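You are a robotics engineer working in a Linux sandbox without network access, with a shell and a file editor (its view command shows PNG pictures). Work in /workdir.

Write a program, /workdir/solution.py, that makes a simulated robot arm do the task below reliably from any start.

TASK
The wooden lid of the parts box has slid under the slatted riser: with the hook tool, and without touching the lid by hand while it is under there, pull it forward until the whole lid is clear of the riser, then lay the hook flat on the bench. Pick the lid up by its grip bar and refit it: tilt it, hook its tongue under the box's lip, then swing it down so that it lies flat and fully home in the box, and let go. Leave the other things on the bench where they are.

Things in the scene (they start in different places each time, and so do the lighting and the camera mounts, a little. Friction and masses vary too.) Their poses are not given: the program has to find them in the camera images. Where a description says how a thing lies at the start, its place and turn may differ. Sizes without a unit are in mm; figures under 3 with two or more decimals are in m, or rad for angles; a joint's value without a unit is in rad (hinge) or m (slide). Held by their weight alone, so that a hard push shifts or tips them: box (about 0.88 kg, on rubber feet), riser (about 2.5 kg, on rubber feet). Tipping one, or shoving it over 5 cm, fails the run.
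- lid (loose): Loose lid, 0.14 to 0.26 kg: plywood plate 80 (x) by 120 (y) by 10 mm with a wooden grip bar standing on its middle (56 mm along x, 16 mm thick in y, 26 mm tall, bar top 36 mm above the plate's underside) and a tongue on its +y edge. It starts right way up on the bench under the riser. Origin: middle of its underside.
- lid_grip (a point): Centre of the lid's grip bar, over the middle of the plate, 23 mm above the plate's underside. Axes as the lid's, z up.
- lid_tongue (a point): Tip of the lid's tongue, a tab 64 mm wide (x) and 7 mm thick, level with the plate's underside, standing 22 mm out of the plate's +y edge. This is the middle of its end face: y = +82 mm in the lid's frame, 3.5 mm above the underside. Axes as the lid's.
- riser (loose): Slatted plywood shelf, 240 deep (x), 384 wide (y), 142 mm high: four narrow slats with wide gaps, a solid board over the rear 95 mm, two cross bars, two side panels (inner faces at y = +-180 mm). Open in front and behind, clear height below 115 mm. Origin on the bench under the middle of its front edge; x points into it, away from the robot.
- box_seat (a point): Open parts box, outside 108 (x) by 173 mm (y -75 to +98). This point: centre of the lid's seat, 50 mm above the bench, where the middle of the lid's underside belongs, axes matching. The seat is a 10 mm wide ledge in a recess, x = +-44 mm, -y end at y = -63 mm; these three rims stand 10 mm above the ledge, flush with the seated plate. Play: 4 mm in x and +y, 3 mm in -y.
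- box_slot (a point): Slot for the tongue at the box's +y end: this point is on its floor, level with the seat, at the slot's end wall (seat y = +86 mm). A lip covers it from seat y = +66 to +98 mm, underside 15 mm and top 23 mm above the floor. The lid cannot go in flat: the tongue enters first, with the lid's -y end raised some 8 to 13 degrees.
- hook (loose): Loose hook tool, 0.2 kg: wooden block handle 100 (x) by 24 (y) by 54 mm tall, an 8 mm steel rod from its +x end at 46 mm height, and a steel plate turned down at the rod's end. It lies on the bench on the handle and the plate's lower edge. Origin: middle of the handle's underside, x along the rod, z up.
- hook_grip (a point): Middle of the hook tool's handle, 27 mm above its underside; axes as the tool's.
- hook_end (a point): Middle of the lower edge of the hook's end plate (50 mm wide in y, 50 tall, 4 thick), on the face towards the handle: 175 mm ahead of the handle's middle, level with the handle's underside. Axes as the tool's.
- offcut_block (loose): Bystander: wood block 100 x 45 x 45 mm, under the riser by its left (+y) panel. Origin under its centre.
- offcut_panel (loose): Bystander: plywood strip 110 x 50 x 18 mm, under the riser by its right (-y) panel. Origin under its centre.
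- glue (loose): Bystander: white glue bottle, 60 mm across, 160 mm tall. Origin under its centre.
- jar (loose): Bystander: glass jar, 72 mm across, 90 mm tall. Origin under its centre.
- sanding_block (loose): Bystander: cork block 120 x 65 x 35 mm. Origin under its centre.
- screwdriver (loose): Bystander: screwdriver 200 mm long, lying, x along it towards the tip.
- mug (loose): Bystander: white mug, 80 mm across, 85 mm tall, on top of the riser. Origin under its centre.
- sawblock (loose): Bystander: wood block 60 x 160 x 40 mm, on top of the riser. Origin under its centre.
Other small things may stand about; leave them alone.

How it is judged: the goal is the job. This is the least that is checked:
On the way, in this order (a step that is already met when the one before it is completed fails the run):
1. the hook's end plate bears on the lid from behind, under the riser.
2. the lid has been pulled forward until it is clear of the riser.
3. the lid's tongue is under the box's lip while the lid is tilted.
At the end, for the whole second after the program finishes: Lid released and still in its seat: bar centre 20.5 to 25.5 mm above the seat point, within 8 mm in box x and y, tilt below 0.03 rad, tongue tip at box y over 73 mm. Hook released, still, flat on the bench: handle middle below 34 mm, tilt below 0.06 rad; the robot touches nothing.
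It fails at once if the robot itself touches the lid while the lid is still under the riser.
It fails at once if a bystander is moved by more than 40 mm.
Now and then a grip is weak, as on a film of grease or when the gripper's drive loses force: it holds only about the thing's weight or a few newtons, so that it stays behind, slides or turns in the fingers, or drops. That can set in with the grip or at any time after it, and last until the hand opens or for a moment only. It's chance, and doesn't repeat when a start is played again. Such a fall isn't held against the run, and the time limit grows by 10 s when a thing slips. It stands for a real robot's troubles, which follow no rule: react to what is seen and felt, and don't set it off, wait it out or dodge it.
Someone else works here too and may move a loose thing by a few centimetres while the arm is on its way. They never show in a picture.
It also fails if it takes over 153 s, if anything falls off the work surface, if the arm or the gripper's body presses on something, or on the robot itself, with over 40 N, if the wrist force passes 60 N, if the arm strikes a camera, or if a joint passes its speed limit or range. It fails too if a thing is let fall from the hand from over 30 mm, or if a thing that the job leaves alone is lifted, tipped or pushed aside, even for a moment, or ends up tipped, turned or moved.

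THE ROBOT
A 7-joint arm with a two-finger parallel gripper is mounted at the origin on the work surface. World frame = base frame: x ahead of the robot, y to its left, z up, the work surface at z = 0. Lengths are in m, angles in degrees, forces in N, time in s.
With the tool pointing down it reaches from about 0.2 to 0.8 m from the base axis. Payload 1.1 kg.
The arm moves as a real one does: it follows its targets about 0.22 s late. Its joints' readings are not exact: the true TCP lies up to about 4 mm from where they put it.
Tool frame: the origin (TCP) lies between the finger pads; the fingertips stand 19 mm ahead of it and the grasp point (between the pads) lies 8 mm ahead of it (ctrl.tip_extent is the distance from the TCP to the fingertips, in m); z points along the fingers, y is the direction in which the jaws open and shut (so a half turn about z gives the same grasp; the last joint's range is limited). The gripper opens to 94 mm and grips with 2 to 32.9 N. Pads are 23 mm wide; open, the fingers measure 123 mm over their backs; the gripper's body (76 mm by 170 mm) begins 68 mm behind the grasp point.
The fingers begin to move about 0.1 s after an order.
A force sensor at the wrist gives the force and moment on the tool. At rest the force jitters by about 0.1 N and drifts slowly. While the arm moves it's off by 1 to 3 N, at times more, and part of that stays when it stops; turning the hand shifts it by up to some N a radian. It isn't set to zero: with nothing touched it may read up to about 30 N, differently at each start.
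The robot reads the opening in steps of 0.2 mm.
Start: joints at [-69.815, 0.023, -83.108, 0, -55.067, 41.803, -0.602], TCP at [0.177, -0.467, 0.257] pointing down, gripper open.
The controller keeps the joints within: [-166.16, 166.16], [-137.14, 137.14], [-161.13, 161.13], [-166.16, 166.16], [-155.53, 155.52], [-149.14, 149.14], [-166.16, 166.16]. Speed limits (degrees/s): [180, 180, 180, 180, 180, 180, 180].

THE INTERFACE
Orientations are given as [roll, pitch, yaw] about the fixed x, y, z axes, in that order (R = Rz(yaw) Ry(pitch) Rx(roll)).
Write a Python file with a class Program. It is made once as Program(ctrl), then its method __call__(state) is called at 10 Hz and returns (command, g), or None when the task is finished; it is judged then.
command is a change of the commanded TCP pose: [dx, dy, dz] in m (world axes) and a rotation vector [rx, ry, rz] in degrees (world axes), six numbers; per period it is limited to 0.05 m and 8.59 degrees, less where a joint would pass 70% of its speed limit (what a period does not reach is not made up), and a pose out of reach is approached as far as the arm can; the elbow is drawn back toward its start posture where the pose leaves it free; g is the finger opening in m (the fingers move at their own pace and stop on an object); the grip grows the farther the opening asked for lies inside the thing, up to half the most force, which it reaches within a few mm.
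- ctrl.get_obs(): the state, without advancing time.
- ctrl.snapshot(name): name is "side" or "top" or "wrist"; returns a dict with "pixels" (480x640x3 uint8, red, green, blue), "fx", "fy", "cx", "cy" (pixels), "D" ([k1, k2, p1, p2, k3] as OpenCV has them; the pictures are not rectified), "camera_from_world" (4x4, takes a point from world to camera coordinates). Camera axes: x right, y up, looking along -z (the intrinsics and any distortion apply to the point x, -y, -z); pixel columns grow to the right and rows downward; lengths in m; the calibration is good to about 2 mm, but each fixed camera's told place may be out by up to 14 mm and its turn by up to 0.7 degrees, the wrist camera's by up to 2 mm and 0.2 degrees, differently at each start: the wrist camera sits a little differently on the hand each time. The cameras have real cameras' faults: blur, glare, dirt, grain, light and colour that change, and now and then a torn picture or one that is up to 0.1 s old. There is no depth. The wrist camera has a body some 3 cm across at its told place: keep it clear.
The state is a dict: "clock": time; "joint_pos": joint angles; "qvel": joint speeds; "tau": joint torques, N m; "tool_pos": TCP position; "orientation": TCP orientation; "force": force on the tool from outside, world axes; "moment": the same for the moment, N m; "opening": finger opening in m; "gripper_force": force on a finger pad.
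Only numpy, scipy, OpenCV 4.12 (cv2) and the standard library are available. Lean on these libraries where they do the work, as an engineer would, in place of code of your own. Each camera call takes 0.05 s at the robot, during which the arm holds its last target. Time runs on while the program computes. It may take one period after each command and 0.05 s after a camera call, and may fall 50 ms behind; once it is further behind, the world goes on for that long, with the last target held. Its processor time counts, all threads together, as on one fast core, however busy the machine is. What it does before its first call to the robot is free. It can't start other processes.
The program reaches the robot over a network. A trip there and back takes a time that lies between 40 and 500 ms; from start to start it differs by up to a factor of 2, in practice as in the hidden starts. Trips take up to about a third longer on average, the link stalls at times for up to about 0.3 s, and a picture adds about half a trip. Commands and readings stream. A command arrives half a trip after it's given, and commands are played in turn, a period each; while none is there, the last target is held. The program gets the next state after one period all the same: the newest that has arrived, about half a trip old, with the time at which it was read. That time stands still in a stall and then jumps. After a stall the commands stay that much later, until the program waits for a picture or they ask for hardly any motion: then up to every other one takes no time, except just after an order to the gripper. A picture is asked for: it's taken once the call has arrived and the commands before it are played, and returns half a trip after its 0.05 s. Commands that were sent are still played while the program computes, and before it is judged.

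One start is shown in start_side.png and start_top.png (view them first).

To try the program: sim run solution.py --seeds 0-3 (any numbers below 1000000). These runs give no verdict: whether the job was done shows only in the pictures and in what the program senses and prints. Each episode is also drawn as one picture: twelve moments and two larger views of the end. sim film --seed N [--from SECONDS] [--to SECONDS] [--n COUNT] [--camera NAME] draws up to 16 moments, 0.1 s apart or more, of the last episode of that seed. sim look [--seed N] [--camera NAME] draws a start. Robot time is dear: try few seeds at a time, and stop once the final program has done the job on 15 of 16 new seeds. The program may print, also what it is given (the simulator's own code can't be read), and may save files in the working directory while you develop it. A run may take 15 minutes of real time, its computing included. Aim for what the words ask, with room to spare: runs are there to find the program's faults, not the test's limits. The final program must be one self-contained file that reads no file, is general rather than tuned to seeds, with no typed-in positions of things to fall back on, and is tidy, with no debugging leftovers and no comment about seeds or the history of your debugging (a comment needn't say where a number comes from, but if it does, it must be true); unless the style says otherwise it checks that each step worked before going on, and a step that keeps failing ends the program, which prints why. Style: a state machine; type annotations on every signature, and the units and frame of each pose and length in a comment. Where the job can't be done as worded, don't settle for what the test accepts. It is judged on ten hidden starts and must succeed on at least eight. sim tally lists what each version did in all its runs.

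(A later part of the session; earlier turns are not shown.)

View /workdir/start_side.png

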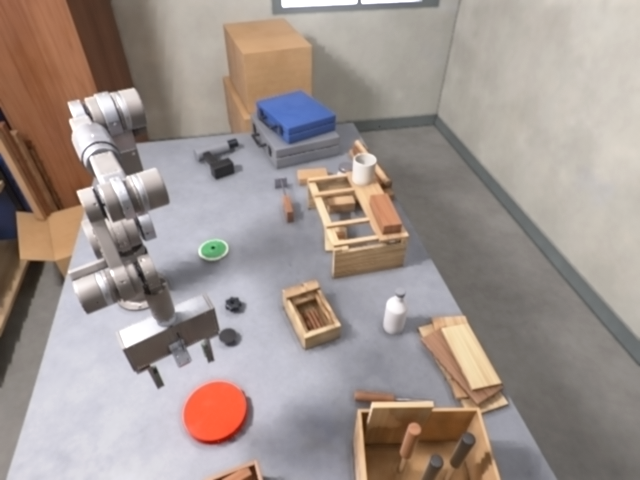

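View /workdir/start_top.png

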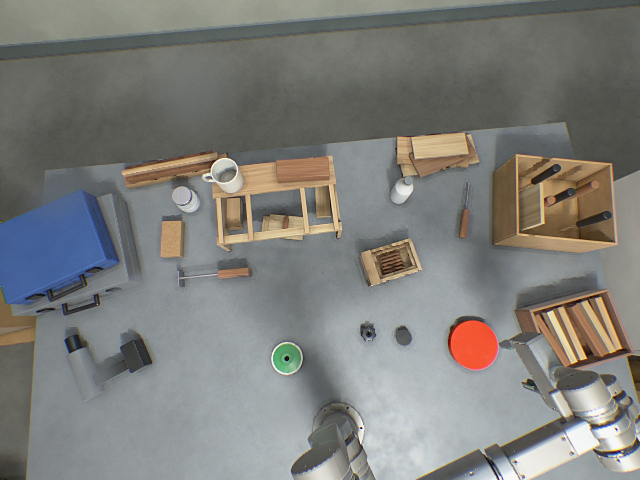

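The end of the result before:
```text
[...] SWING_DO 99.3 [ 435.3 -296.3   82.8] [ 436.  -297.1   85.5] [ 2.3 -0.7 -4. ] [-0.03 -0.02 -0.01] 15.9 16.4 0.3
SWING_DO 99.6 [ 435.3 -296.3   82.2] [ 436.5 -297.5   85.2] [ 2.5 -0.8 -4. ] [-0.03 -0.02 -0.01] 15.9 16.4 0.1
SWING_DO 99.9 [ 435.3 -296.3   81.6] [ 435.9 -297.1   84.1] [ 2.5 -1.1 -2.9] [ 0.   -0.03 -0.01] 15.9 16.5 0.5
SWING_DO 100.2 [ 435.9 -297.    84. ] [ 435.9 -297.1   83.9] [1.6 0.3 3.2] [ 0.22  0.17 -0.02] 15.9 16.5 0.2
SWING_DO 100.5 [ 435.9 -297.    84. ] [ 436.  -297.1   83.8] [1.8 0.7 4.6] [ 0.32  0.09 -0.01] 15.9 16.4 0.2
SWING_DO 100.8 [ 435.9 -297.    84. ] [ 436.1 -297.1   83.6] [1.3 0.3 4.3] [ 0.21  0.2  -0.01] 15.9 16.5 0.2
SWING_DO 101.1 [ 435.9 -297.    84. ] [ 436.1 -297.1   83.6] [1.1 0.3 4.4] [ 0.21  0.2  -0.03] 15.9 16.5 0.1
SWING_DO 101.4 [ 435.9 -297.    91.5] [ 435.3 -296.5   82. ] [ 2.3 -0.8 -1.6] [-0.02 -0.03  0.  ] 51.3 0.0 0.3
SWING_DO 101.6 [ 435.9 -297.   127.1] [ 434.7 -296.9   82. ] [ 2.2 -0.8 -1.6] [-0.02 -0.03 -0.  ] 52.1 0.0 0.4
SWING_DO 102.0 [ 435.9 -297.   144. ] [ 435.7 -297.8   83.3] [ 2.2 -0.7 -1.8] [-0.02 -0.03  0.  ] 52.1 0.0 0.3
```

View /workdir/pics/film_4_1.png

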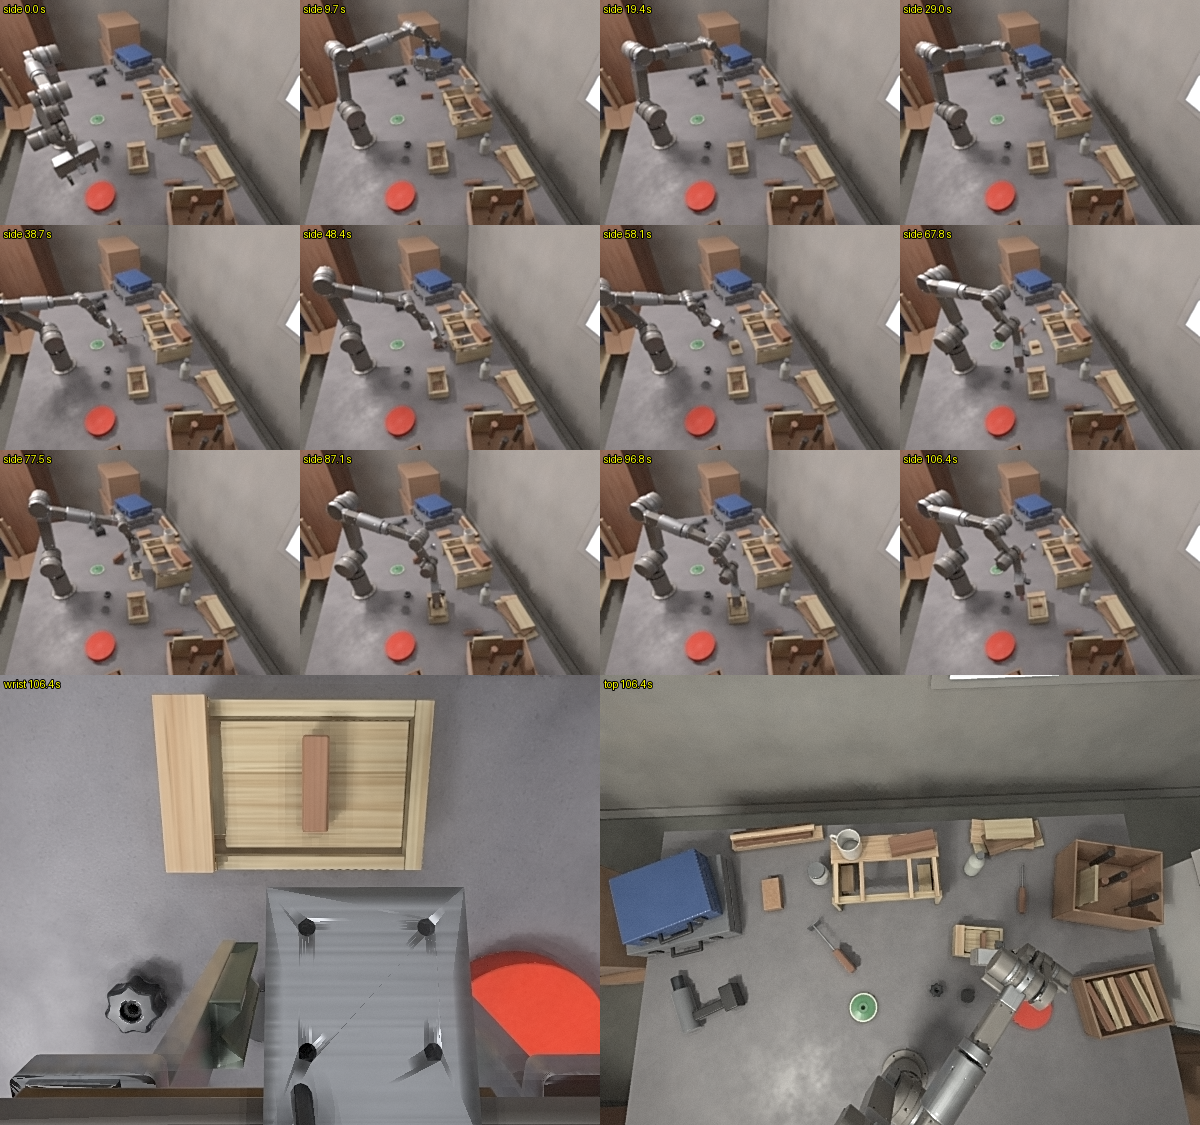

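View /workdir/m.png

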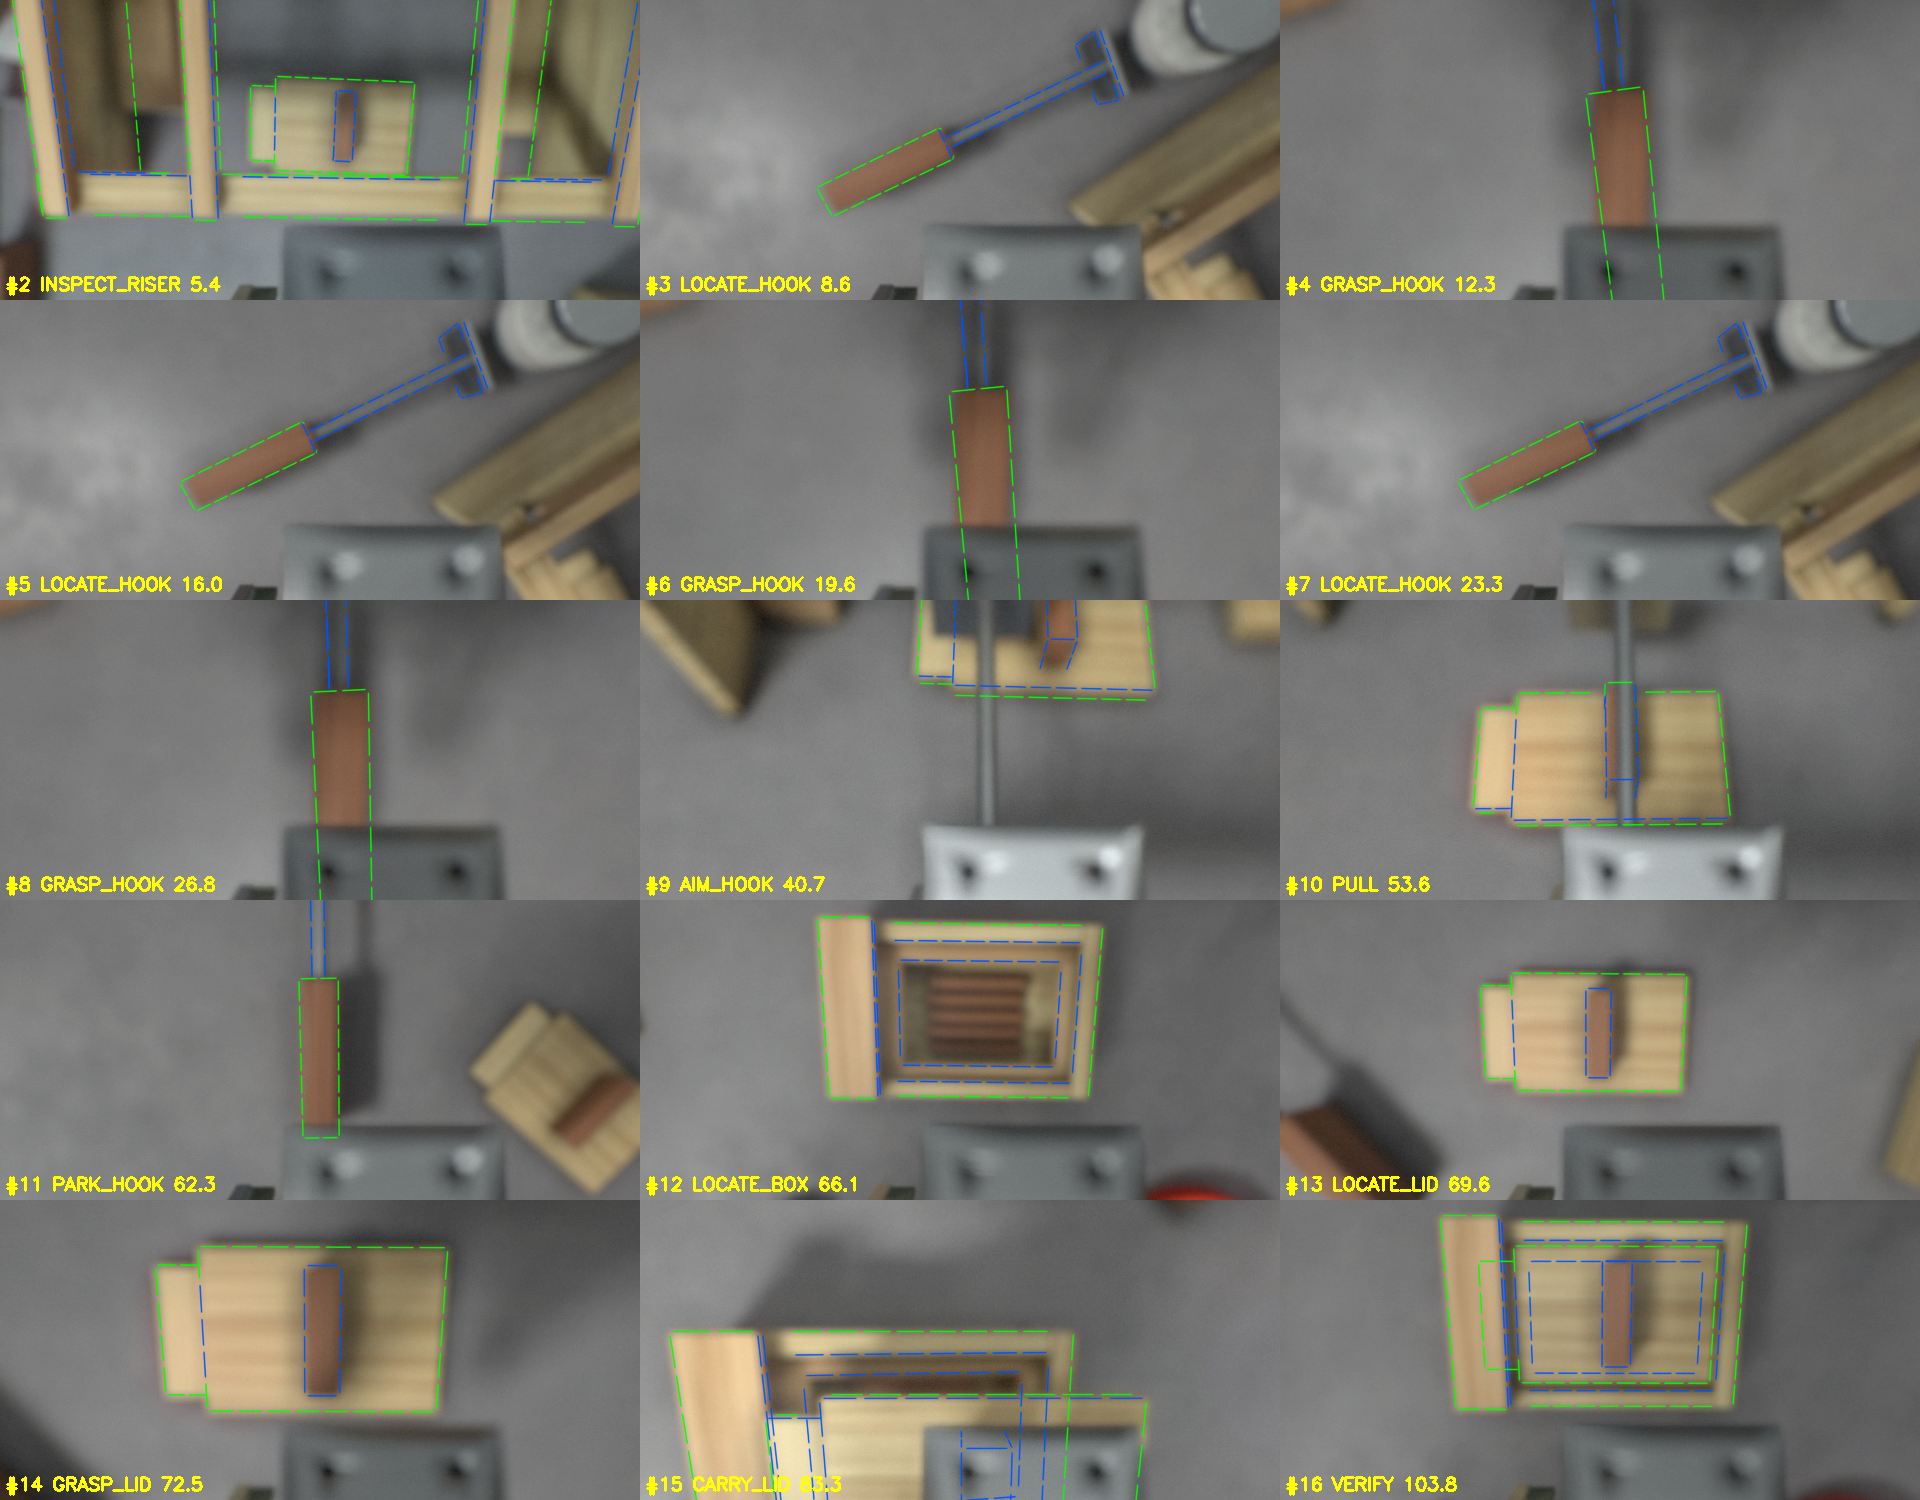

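```bash
cd /workdir; rm part1.py part2.py; cat > ed.py <<'E'
s=open('solution.py').read()
def rep(a,b):
    global s
    assert s.count(a)==1,(s.count(a),a)
    s=s.replace(a,b)
def span(a,b,new):
    global s
    assert s.count(a)==1,(s.count(a),a)
    i=s.index(a);j=s.index(b,i+1)
    s=s[:i]+new+s[j:]
def save(): open('solution.py','w').write(s)
E
python3 - <<'E'
from ed import *
rep("        self.coarse = self._slopes(","        self.steel_weight = 0.3 if on_wrist else 1.0  # close up, shadows pass for edges of steel\n        self.coarse = self._slopes(")
rep("np.where(wooden & (side == 0), 0.6, 1.0))","np.select([~wooden, side == 0], [self.steel_weight, 0.6], 1.0))")
rep(".quality if side else 0",".quality")
rep('''def minimise(''','''def fit_tilted(views: Sequence[View], shape: Shape, guess: Pose) -> Match:
    """Match near the guess with all six degrees of freedom, from views at different angles."""
    def moved(changes: Array) -> Pose:  # rows of three shifts in mm and a rotation vector in degrees
        poses = np.tile(np.eye(4), (len(changes), 1, 1))
        poses[:, :3, :3] = Rotation.from_rotvec(changes[:, 3:], degrees=True).as_matrix()
        poses[:, :3, 3] = changes[:, :3] / 1000
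        return guess @ poses

    def cost(changes: Array, fine: bool = False) -> Array:
        return -np.mean([view.score(outline, moved(changes.T), view.fine if fine else view.coarse)
                         for view, outline in zip(views, outlines)], 0)

    outlines = [view.outline(shape, guess, ()) for view in views]
    rough = evolve(cost, [(-reach, reach) for reach in (14, 14, 20, 28, 28, 10)], 70)
    guess = moved(rough[None])[0]
    outlines = [view.outline(shape, guess, ()) for view in views]
    best = minimise(lambda change: float(cost(change[:, None], True)[0]), 6, 1.5)
    return Match(moved(best.x[None])[0], -best.fun, len(outlines[0].pieces) * Shape.PIECE)


def evolve(cost: Callable[[Array], Array], bounds: Sequence[tuple[float, float]], rounds: int) -> Array:
    """Global minimum within the bounds; the cost takes one trial per column."""
    return optimize.differential_evolution(cost, bounds, maxiter=rounds, popsize=10, rng=0, polish=False,
                                           vectorized=True, updating="deferred").x


def minimise(''')
span("        best = optimize.differential_evolution(cost, list","        return planar(x, y, twist","        x, y, twist = evolve(cost, list(zip(low, high)) * 2, 30).reshape(2, 3).T\n")
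rep("HOOK = Shape(","BAR = Shape([(-28, 28, -8, 8, 10, 36)])  # the lid's grip bar alone\nHOOK = Shape(")
span("    def settle(self)","    def feel(",'''    def settle(self) -> Steps:
        """Wait until the arm has caught up with its commands and is at rest."""
        for waited in range(25):
            yield from self.step(self.target)
            still = np.abs(self.readings[-1]["qvel"]).max() < 1.2
            if still and waited >= 3 and (distance(self.pose, self.target) < 0.003 or waited >= 14):
                return

    def observe(self) -> Steps:
        """Come to rest in free air and return the wrist view; the commands go on from the pose reached."""
        goal = self.target
        yield from self.settle()
        if distance(self.pose, goal) > 0.006:
            self.target = self.pose
            yield from self.move(goal, CARRY)
            yield from self.settle()
        view = self.look()
        self.sense(self.ctrl.get_obs())
        self.target = self.pose
        return view

''')
rep('''        self.held_width = width
        yield from self.wait(0.2)''','''        self.held_width = width
        yield from self.wait(PERIOD)''')
rep("HOOK_HEIGHT = 0.03  # m over the bench at which the hook is carried","HOOK_HEIGHT, PASS_HEIGHT = 0.02, 0.034  # m over the bench: the hook carried, and passing over the lid")
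rep("    RECOVER_LID = auto()\n","    RECOVER_LID = auto()\n    RETURN_LID = auto()\n    SEARCH_LID = auto()\n")
span("        self.empty_moment = 0.0","        self.floor","        self.lid_place = np.eye(4)  # where the lid was picked from the bench\n")
rep('''        yield from self.arm.arrive()
        view = self.arm.look()
        riser =''','''        view = yield from self.arm.observe()
        riser =''')
span('''        yield from self.arm.arrive()
        for _ in range(2):
            hook =''','''        self.hook, *self.other_hooks = *self''','''        for _ in range(2):
            view = yield from self.arm.observe()
            hook = view.search(HOOK, self.hook, 0.056, 30, [(RISER, self.riser)])
            if hook.quality > SURE:
                self.hook, self.other_hooks = hook.pose, []
                return State.GRASP_HOOK
''')
rep("np.clip(spare, -0.03, 0.025)","np.clip(spare, -0.02, 0.022)")
rep("upright = shift(0.025,","upright = shift(0.018,")
span('''        yield from self.arm.move(self.hook @ turn("z", yaw_of(grip))''','''        if self.lid_is_out():
            return State.PARK''','''        for _ in range(3):
            close = self.hook @ turn("z", yaw_of(grip)) @ shift(-0.035, 0.0, 0.115)
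            yield from self.arm.move(close, FAST, [at_height(close, max(self.arm.target[2, 3], close[2, 3]))])
            view = yield from self.arm.observe()
            hook = view.search(HOOK, self.hook, 0.044, 18, [(RISER, self.riser)])
            if hook.quality < SURE or hook.in_view < 0.08:
                raise Setback("the hook is no longer under the hand", State.LOCATE_HOOK)
            before, self.hook = self.hook, hook.pose
            if distance(before, self.hook) < 0.008 and abs(yaw_of(relative(before, self.hook))) < 5:
                break
        else:
            raise Setback("the hook does not lie still", State.LOCATE_HOOK)
        yield from self.reach_over(self.hook, grip, HANDLE_TOP, State.LOCATE_HOOK)
        self.held, self.grip = HOOK, grip
        yield from self.arm.grip(HANDLE_WIDTH)
        yield from self.arm.move(shift(z=HOOK_HEIGHT) @ self.arm.target, SLOW)
''')
span('''        yield from self.arm.move(above, CARRY)''','''        free = self''','''        yield from self.arm.move(above, CARRY)
        yield from self.arm.move(entering, SLOW)
''')
span('''        self.arm.target = self.arm.pose
        yield from self.arm.move(thing @ grip''','''    def held_pose''','''        yield from self.arm.move(thing @ grip, SLOW)
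        yield from self.arm.wait(0.3)

    def plate_strength(self, view: View, rises: Array) -> Array:
        """Strength of the held hook's lower plate edge in the view, were it that much (m) higher."""
        outline = view.outline(HOOK, self.held_pose(), ())
        middles = outline.pieces[:, 2]
        edge = Outline(*(field[(middles[:, 0] > 0.17) & (middles[:, 2] == 0)] for field in outline))
        return view.score(edge, np.array([shift(z=rise) @ self.held_pose() for rise in rises]), view.fine)

''')
rep('''        yield from self.arm.move(shift(z=0.006) @ self.hook @ self.grip, SLOW)
        yield from self.arm.move(self.hook @ self.grip, 0.015)
''','''        yield from self.arm.move(shift(z=0.0005) @ self.hook @ self.grip, 0.025)
''')
span('''        yield from self.arm.arrive()
        self.check_hook_hangs()''','''            if lid.quality > SURE and lid.in''','''        view = yield from self.arm.observe()
        if self.plate_strength(view, spread(0.009, 0.001)).max() < 0.0:
            raise Slip("the hook has shifted in the fingers")
        yield from self.arm.move(self.hand_for_plate(front, self.lane(), PASS_HEIGHT), CARRY)
        for short in (0.035, 0.01):  # m short of the lid's middle
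            depth = relative(self.riser, self.lid)[0, 3] - short
            yield from self.arm.move(self.hand_for_plate(depth, self.lane(), PASS_HEIGHT), 0.12)
            lid = yield from self.look_past_hook()
''')
rep("distance(lid.pose, self.lid) > 0.008:\n                    self.lid","distance(lid.pose, self.lid) > 0.006:\n                    self.lid")
span("    def look_past_hook","    def reach_behind",'''    def look_past_hook(self) -> Steps:
        """Return the lid's match in the wrist picture while the hook is held."""
        view = yield from self.arm.observe()
        return view.search(LID, self.lid, 0.044, 18, [(RISER, self.riser), (HOOK, self.held_pose())])

''')
span("        yield from self.arm.move(self.hand_for_plate(depth, end[1, 3]","        return State.PULL",'''        if end[0, 3] < relative(self.riser, self.lid)[0, 3]:
            beside = self.hand_for_plate(end[0, 3], self.lane(), PASS_HEIGHT + 0.008)
            yield from self.arm.move(self.hand_for_plate(depth, self.lane(), PASS_HEIGHT), 0.12, [beside, beside])
        yield from self.arm.move(self.hand_for_plate(depth, side, HOOK_HEIGHT, NOSE_DOWN), SLOW)
        # Touching the bench turns the hook a little in the pads, which takes up any error in height.
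        yield from self.arm.move(self.hand_for_plate(depth, side, -0.001, NOSE_DOWN), 0.03)
        yield from self.arm.wait(0.2)
        yield from self.arm.move(self.hand_for_plate(depth, side, 0.001, NOSE_DOWN), SLOW)
''')
span("        try:\n            yield from self.arm.move(self.hand_for_plate(depth, side, height","        return State.PARK_HOOK\n\n    def park",'''        yield from self.arm.move(self.hand_for_plate(depth, side, height, NOSE_DOWN), 0.06)
        yield from self.arm.move(self.hand_for_plate(depth + 0.012, side, HOOK_HEIGHT + 0.004), SLOW,
                                 [self.hand_for_plate(depth + 0.014, side, height, NOSE_DOWN)])
        self.lid = self.riser @ shift(-PULLED_OUT, side)
        lid = yield from self.look_past_hook()
        if lid.quality > SURE:
            self.lid = lid.pose
        if lid.quality < SURE or not self.lid_is_out():
            raise Setback("the lid did not come clear of the riser", State.RECOVER_HOOK)
''')
span("        yield from self.arm.move(at_height(self.held_pose(), 0.045)","        if hook.quality < SURE:\n            raise Setback(\"the hook is not seen lying",'''        yield from self.lay_hook(places, dislike, self.free_space((BAR, self.lid)))
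        yield from self.arm.move(viewpoint(self.hook, 0.2), FAST)
        view = yield from self.arm.observe()
        hook = view.search(HOOK, self.hook, 0.04, 12)
''')
span("        self.hook = on_bench(self.held_pose())","    # ---- refitting",'''        self.hook = on_bench(self.arm.pose @ np.linalg.inv(self.grip))
        yield from self.arm.settle()
        if self.arm.recent("opening", 1) > HANDLE_WIDTH / 2:
            self.hook = on_bench(self.held_pose())
            yield from self.arm.feel(shift(z=-0.0005) @ self.hook @ self.grip, 0.01, 4.0)
        yield from self.let_go()
        near_lid = abs(relative(self.lid, self.hook @ HOOK_END)[1, 3]) < 0.12
        return State.INSPECT_RISER if near_lid else State.GRASP_HOOK

''')
span('''        depth, side = relative(self.riser, self.lid)[:2, 3]''','''        self.riser, self.lid = riser.pose, lid.pose''','''        expected = relative(self.riser, self.lid)
        for depth in sorted((0.06, -0.06), key=lambda x: abs(x - expected[0, 3])):  # m, riser x of the camera
            over = self.riser @ shift(depth, np.clip(expected[1, 3], -0.02, 0.02))
            yield from self.arm.travel(viewpoint(over, 0.27))
            view = yield from self.arm.observe()
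            if depth > 0:
                self.measure_riser(view)
            guess = self.riser @ shift(depth, expected[1, 3] / 2)
            lid = view.search(LID, guess, 0.068, 30, [(RISER, self.riser), (HOOK, self.hook)])
            if lid.quality > SURE and lid.in_view > 0.25:
                self.lid = lid.pose
                return State.LOCATE_HOOK
        raise Setback("the lid is not seen at the riser", State.INSPECT_RISER)

    def measure_riser(self, view: View) -> None:
        """Place the riser from a wrist view; the first time, this also shows the top camera's error."""
        riser = view.search(RISER, self.riser, 0.044, 3)
        if riser.quality < 0.8 * SURE:
            raise Setback("the riser is not seen", State.INSPECT_RISER)
''')
span('''        self.riser, self.lid = riser.pose, lid.pose''','''    def locate_hook''','''        if not self.survey_corrected:
            error = shift(*(riser.pose - self.riser)[:3, 3])
            self.box, self.hook, self.clutter = error @ self.box, error @ self.hook, apply(error, self.clutter)
        self.riser, self.survey_corrected = riser.pose, True

''')
span("        self.clutter = np.empty","        self.held:",'''        self.clutter = np.empty((0, 3))  # m, world: points under the other things
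        self.survey_corrected = False
''')
span("        known += [(HOOK, self.hook), (LID","        return State.INSPECT_RISER","        self.clutter = plan.clutter([*known, (HOOK, self.hook), (LID, self.lid)])\n")
rep("apply(self.top_error, self.clutter)","self.clutter")
rep('''            yield from self.arm.arrive()
            box = self.arm.look().search(BOX, self.box, 0.048''','''            view = yield from self.arm.observe()
            box = view.search(BOX, self.box, 0.048''')
span("    def locate_lid","    def hand_for_tongue",'''    def locate_lid(self) -> Steps:
        """Measure the lid lying flat on the bench, from high up and then from close by."""
        for look, height in enumerate((0.19, 0.1, 0.1, 0.1)):  # m, TCP over the bench
            above = viewpoint(self.lid, height)
            yield from self.arm.move(above, FAST) if look else self.arm.travel(above)
            view = yield from self.arm.observe()
            lid = view.search(LID, self.lid, 0.052, 24, [(RISER, self.riser)])
            if lid.quality < SURE:
                break
            before, self.lid = self.lid, lid.pose
            if not self.lid_is_out():
                raise Setback("the lid is too near the riser to be gripped", State.LOCATE_HOOK)
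            if look and distance(before, self.lid) < 0.008:
                self.lid_place = self.lid
                return State.GRASP_LID
        raise Setback("the lid is not where it was expected", State.SEARCH_LID)

    def grasp_lid(self) -> Steps:
        """Grip the bar. A lid that lay askew goes back to the bench first, to be gripped squarely."""
        yield from self.reach_over(self.lid, LID_GRIP, BAR_TOP, State.SEARCH_LID)
        self.held, self.grip = LID, LID_GRIP
        yield from self.arm.grip(BAR_WIDTH)
        along, _, height = relative(self.lid, self.arm.pose)[:3, 3]  # the jaws centre the bar in y
        self.grip = shift(along, 0.0, height)
        square = self.lid is self.lid_place or is_between_rims(self.lid, self.box)
        return State.CARRY_LID if square else State.RETURN_LID

''')
span("    def carry_lid","            lid = view.search(LID, self.held_pose(), 0.008",'''    def tongue_is_down(self) -> bool:
        """Whether the tongue is in the box, lower than the lip's top."""
        x, y, z = self.tongue()
        return abs(x) < 0.02 and abs(y - ENTRY) < 0.035 and abs(z) < 0.02

    def lift_lid(self) -> Steps:
        """Lift the lid above the box's height, first drawing the tongue out if it is under the lip."""
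        _, y, z = self.tongue()
        if self.tongue_is_down() and y > ENTRY + 0.001:
            yield from self.arm.move(self.hand_for_tongue(y, z + 0.001), 0.02)
            yield from self.arm.move(self.hand_for_tongue(ENTRY - 0.002, z + 0.001), 0.02)
        yield from self.arm.move(at_height(self.arm.target, max(LID_HEIGHT, self.arm.target[2, 3])), 0.12)

    def carry_lid(self) -> Steps:
        """Bring the lid, tilted, over the box, and measure both in one picture."""
        yield from self.lift_lid()
        yield from self.arm.move(shift(*self.box[:3, 0] * -0.008) @ self.hand_for_tongue(ENTRY, 0.036), CARRY)
        for _ in range(2):
            view = yield from self.arm.observe()
''')
rep("RISER_GAP = ","LID_HEIGHT = 0.14  # m, TCP over the bench while the lid is carried\nRISER_GAP = ")
rep('''        yield from self.arm.arrive()
        box = self.arm.look().search(BOX, self.box, 0.056''','''        view = yield from self.arm.observe()
        box = view.search(BOX, self.box, 0.056''')
for t in ("slot's floor\", ","under the lip\", ","on the rim\", "): rep(t+"State.RECOVER_LID",t+"State.RETURN_LID")
rep("CREEP / 2, 1.2)","0.75 * CREEP, 1.2)")
span('''        yield from self.arm.arrive()
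        for _ in range(2):
            view = self.arm.look()
            box = view.search(BOX, self.box, 0.008, 3''','''            box = view.search(BOX, self.box, 0.008, 3''','''        for _ in range(2):
            view = yield from self.arm.observe()
''')
rep('not seated", State.RECOVER_LID','not seated", State.SEARCH_LID')
span("    def recover_lid","def is_seated",'''    def recover_lid(self) -> Steps:
        """After a slip, get the lid out of the hand at the nearest place where it can lie."""
        self.arm.held_width = None
        self.lid = self.arm.pose @ np.linalg.inv(self.grip)
        yield from self.arm.settle()
        if self.arm.recent("opening", 1) > BAR_WIDTH / 2:
            if self.tongue_is_down():
                _, y, z = self.tongue()
                tilt = min(tilt_of(self.held_pose()), 6.0)
                yield from self.arm.move(self.hand_for_tongue(y, min(z, 0.005), tilt), 0.02)
            elif self.held_pose()[2, 3] > 0.01:
                return State.RETURN_LID
            self.lid = self.held_pose()
        yield from self.let_go()
        return State.SEARCH_LID

    def return_lid(self) -> Steps:
        """Put the lid back where it was picked from the bench."""
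        self.arm.held_width, self.arm.least_force = BAR_WIDTH, -1.0  # a loose hold will do
        if distance(on_bench(self.held_pose()), self.lid_place) > 0.01:
            yield from self.lift_lid()
            yield from self.arm.move(at_height(self.lid_place @ self.grip, LID_HEIGHT), CARRY)
        yield from self.arm.move(shift(z=0.018) @ self.lid_place @ self.grip, 0.12)
        yield from self.arm.settle()
        yield from self.arm.feel(self.lid_place @ self.grip, 2 * CREEP, 2.5)
        self.lid = self.lid_place
        yield from self.let_go()
        return State.LOCATE_LID

    def search_lid(self) -> Steps:
        """Find a lid that may lie at any tilt, on the bench or on the box, from two directions."""
        spot = planar(*self.lid[:2, 3], yaw_of(self.box))
        above = viewpoint(spot, 0.24)
        lean = shift(z=0.04) @ turn("x", np.copysign(22, spot[1, 3])) @ shift(z=-0.04)
        views = []
        for hand in (spot @ lean @ relative(spot, above), above):
            yield from self.arm.travel(hand)
            views.append((yield from self.arm.observe()))
        level = [views[1].search(LID, shift(z=height) @ on_bench(self.lid), 0.06, 36) for height in (0, 0.03, 0.06)]
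        lid = max((fit_tilted(views, LID, match.pose) for match in level), key=lambda match: match.quality)
        if lid.quality < SURE:
            raise Setback("the lid is not found", State.SEARCH_LID)
        self.lid = lid.pose
        if self.lid[2, 3] < 0.008 and tilt_of(self.lid) < 6:
            self.lid = on_bench(self.lid)
            return State.LOCATE_LID
        if is_between_rims(self.lid, self.box):
            x, y, _ = relative(self.box @ SEAT, self.lid @ TONGUE)[:3, 3]
            if y > HOME - 0.004 and is_seated(self.lid, self.box):
                return State.VERIFY
            tilt = np.degrees(np.arctan2(0.01, y + 0.063))  # tongue on the floor, far end on the rim
            self.lid = self.box @ SEAT @ shift(x, y) @ turn("x", -tilt) @ np.linalg.inv(TONGUE)
        return State.GRASP_LID


def is_between_rims(lid: Pose, box: Pose) -> bool:
    """Whether the lid lies between the box's side rims, its tongue on the slot's floor."""
    tip = relative(box @ SEAT, lid @ TONGUE)
    return abs(tip[0, 3]) < 0.006 and abs(tip[2, 3]) < 0.006 and abs(yaw_of(tip)) < 6 and tilt_of(tip) < 9


''')
rep("        self.held_width: float | None = None  # m, while something is gripped\n","        self.held_width: float | None = None  # m, while something is gripped\n        self.least_force = FIRM  # N on a pad, below which the hold counts as lost\n")
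rep('''        return abs(self.recent("opening", 2) - width) < 0.004 and self.recent("gripper_force", 2) > 7.0''','''        return (abs(self.recent("opening", 2) - width) < 0.004
                and self.recent("gripper_force", 2) > self.least_force)''')
rep("        self.jaws = 0.0\n","        self.jaws, self.least_force = 0.0, FIRM\n")
rep("TRAVEL_HEIGHT = 0.22","FIRM = 7.0  # N on a pad, least force of a sound grip\nTRAVEL_HEIGHT = 0.22")
rep("< 0.02 - PULLED_OUT","< -0.065")
rep("corners[:, 0].max() < -0.025","corners[:, 0].max() < -0.012")
save()
d=open('devtail.py').read()
i=d.index("    def check_hook_hangs");j=d.index("    def wrap")
d=d[:i]+'''    def plate_strength(s,v,r):
        print('   plate',(100*super().plate_strength(v,spread(.024,.002))).astype(int).tolist()); return super().plate_strength(v,r)
'''+d[j:]
d=d.replace("class _C:",'''_ft=fit_tilted
def fit_tilted(*a):
    m=_ft(*a);print('   tilted',_fm(m.pose),Rotation.from_matrix(m.pose[:3,:3]).as_euler('ZYX',degrees=True)[1:].round(1),'%.2f'%m.quality);return m
class _C:''')
open('devtail.py','w').write(d)
E
grep -n "arrive\|check_hook\|top_error" solution.py; bash go.sh 34; bash go.sh 2-3
```

```text
seed 34: stopped at 16.22 s: the program stopped with an error, or used up its computing time (16.22 s, 1.62 s of it while the program computed)
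  peaks (forces smoothed over 0.04 s; joint_speed as a share of its limit): {'wrist_N': 4.15, 'joint_speed': 0.46}
  printed:
    Traceback (most recent call last):
      File "/workdir/dev.py", line 1261, in __call__
        try: c=super().__call__(st)
               ~~~~~~~~~~~~~~~~^^^^
      File "/workdir/dev.py", line 713, in __call__
        return next(self.steps, None)
      File "/workdir/dev.py", line 720, in run
        state = yield from getattr(self, state.name.lower())()
                           ~~~~~~~~~~~~~~~~~~~~~~~~~~~~~~~~~^^
      File "/workdir/dev.py", line 1255, in g
        s.cur=st.name;print('%.1f'%s.t,st.name,'%.3f'%s.hook_moment if st.name in('TURN_HOOK','AIM_HOOK') else '');return f()
                                                      ^^^^^^^^^^^^^
    AttributeError: 'Program' object has no attribute 'hook_moment'
    0.0 SURVEY 
       hooks (557.3 -432.0 0.0|167.3)0.99 (595.8 -498.8 0.0|7.7)0.84
    0.0 INSPECT_RISER 
       #2 RISER (605.6 -55.7 0.0|0.2) d (-0.8 8.0 0.0|-0.2) q0.46 v2.34
       #2 LID (663.6 -45.4 0.0|9.7) d (-2.0 5.5 0.0|9.5) q0.41 v0.72
    4.9 LOCATE_HOOK 
       #3 HOOK (558.3 -423.4 0.0|169.1) d (-1.6 -1.0 0.0|1.8) q0.57 v0.85
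    7.9 GRASP_HOOK 
       #4 HOOK (555.2 -423.0 0.0|167.8) d (3.1 0.2 0.0|-1.3) q0.65 v0.13
seed 34 drawn, picture: /workdir/pics/film_5_34.png
1 run
seed 2: stopped at 18.07 s: the program stopped with an error, or used up its computing time (18.07 s, 1.58 s of it while the program computed)
  peaks (forces smoothed over 0.04 s; joint_speed as a share of its limit): {'wrist_N': 2.35, 'joint_speed': 0.48}; upsets: ['hook was moved 19 mm at 9.9 s']
  printed:
    Traceback (most recent call last):
      File "/workdir/dev.py", line 1261, in __call__
        try: c=super().__call__(st)
               ~~~~~~~~~~~~~~~~^^^^
      File "/workdir/dev.py", line 713, in __call__
        return next(self.steps, None)
      File "/workdir/dev.py", line 720, in run
        state = yield from getattr(self, state.name.lower())()
                           ~~~~~~~~~~~~~~~~~~~~~~~~~~~~~~~~~^^
      File "/workdir/dev.py", line 1255, in g
        s.cur=st.name;print('%.1f'%s.t,st.name,'%.3f'%s.hook_moment if st.name in('TURN_HOOK','AIM_HOOK') else '');return f()
                                                      ^^^^^^^^^^^^^
    AttributeError: 'Program' object has no attribute 'hook_moment'
    0.0 SURVEY 
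       hooks (526.4 357.0 0.0|-114.2)1.22 (527.2 359.9 0.0|65.9)0.95
    0.0 INSPECT_RISER 
       #2 RISER (568.2 -20.2 0.0|-1.9) d (-17.9 -4.0 0.0|0.3) q0.45 v2.99
       #2 LID (626.2 -15.6 0.0|-12.1) d (-2.1 2.5 0.0|-10.2) q0.48 v0.70
    4.9 LOCATE_HOOK 
       #3 HOOK (511.0 350.4 0.0|-114.8) d (1.8 3.8 0.0|-0.6) q0.57 v0.83
    7.9 GRASP_HOOK 
       #4 HOOK (529.4 339.9 0.0|-115.8) d (1.9 21.1 0.0|-1.1) q0.53 v0.27
       #5 HOOK (528.8 340.2 0.0|-114.3) d (-0.1 -0.6 0.0|1.6) q0.60 v0.16
seed 3: stopped at 16.80 s: the program stopped with an error, or used up its computing time (16.8 s, 1.62 s of it while the program computed)
  peaks (forces smoothed over 0.04 s; joint_speed as a share of its limit): {'wrist_N': 2.23, 'joint_speed': 0.48}; upsets: ['hook was moved 25 mm at 3.4 s']
  printed:
    Traceback (most recent call last):
      File "/workdir/dev.py", line 1261, in __call__
        try: c=super().__call__(st)
               ~~~~~~~~~~~~~~~~^^^^
      File "/workdir/dev.py", line 713, in __call__
        return next(self.steps, None)
      File "/workdir/dev.py", line 720, in run
        state = yield from getattr(self, state.name.lower())()
                           ~~~~~~~~~~~~~~~~~~~~~~~~~~~~~~~~~^^
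      File "/workdir/dev.py", line 1255, in g
        s.cur=st.name;print('%.1f'%s.t,st.name,'%.3f'%s.hook_moment if st.name in('TURN_HOOK','AIM_HOOK') else '');return f()
                                                      ^^^^^^^^^^^^^
    AttributeError: 'Program' object has no attribute 'hook_moment'
    0.0 SURVEY 
       hooks (505.9 -235.9 0.0|1.9)1.04 (601.3 -479.2 0.0|4.4)0.81
    0.0 INSPECT_RISER 
       #2 RISER (607.2 34.6 0.0|-0.4) d (-8.1 8.8 0.0|-0.5) q0.49 v2.32
       #2 LID (663.2 28.7 0.0|-7.4) d (-4.0 -2.4 0.0|-6.9) q0.47 v0.69
    5.0 LOCATE_HOOK 
       #3 HOOK (483.4 -203.3 0.0|1.1) d (-13.6 24.4 0.0|-0.8) q0.51 v1.06
    7.9 GRASP_HOOK 
       #4 HOOK (488.6 -205.2 0.0|1.6) d (5.2 -2.1 0.0|0.5) q0.59 v0.22
seed 2 drawn, picture: /workdir/pics/film_7_2.png
seed 3 drawn, picture: /workdir/pics/film_7_3.png
2 run
```

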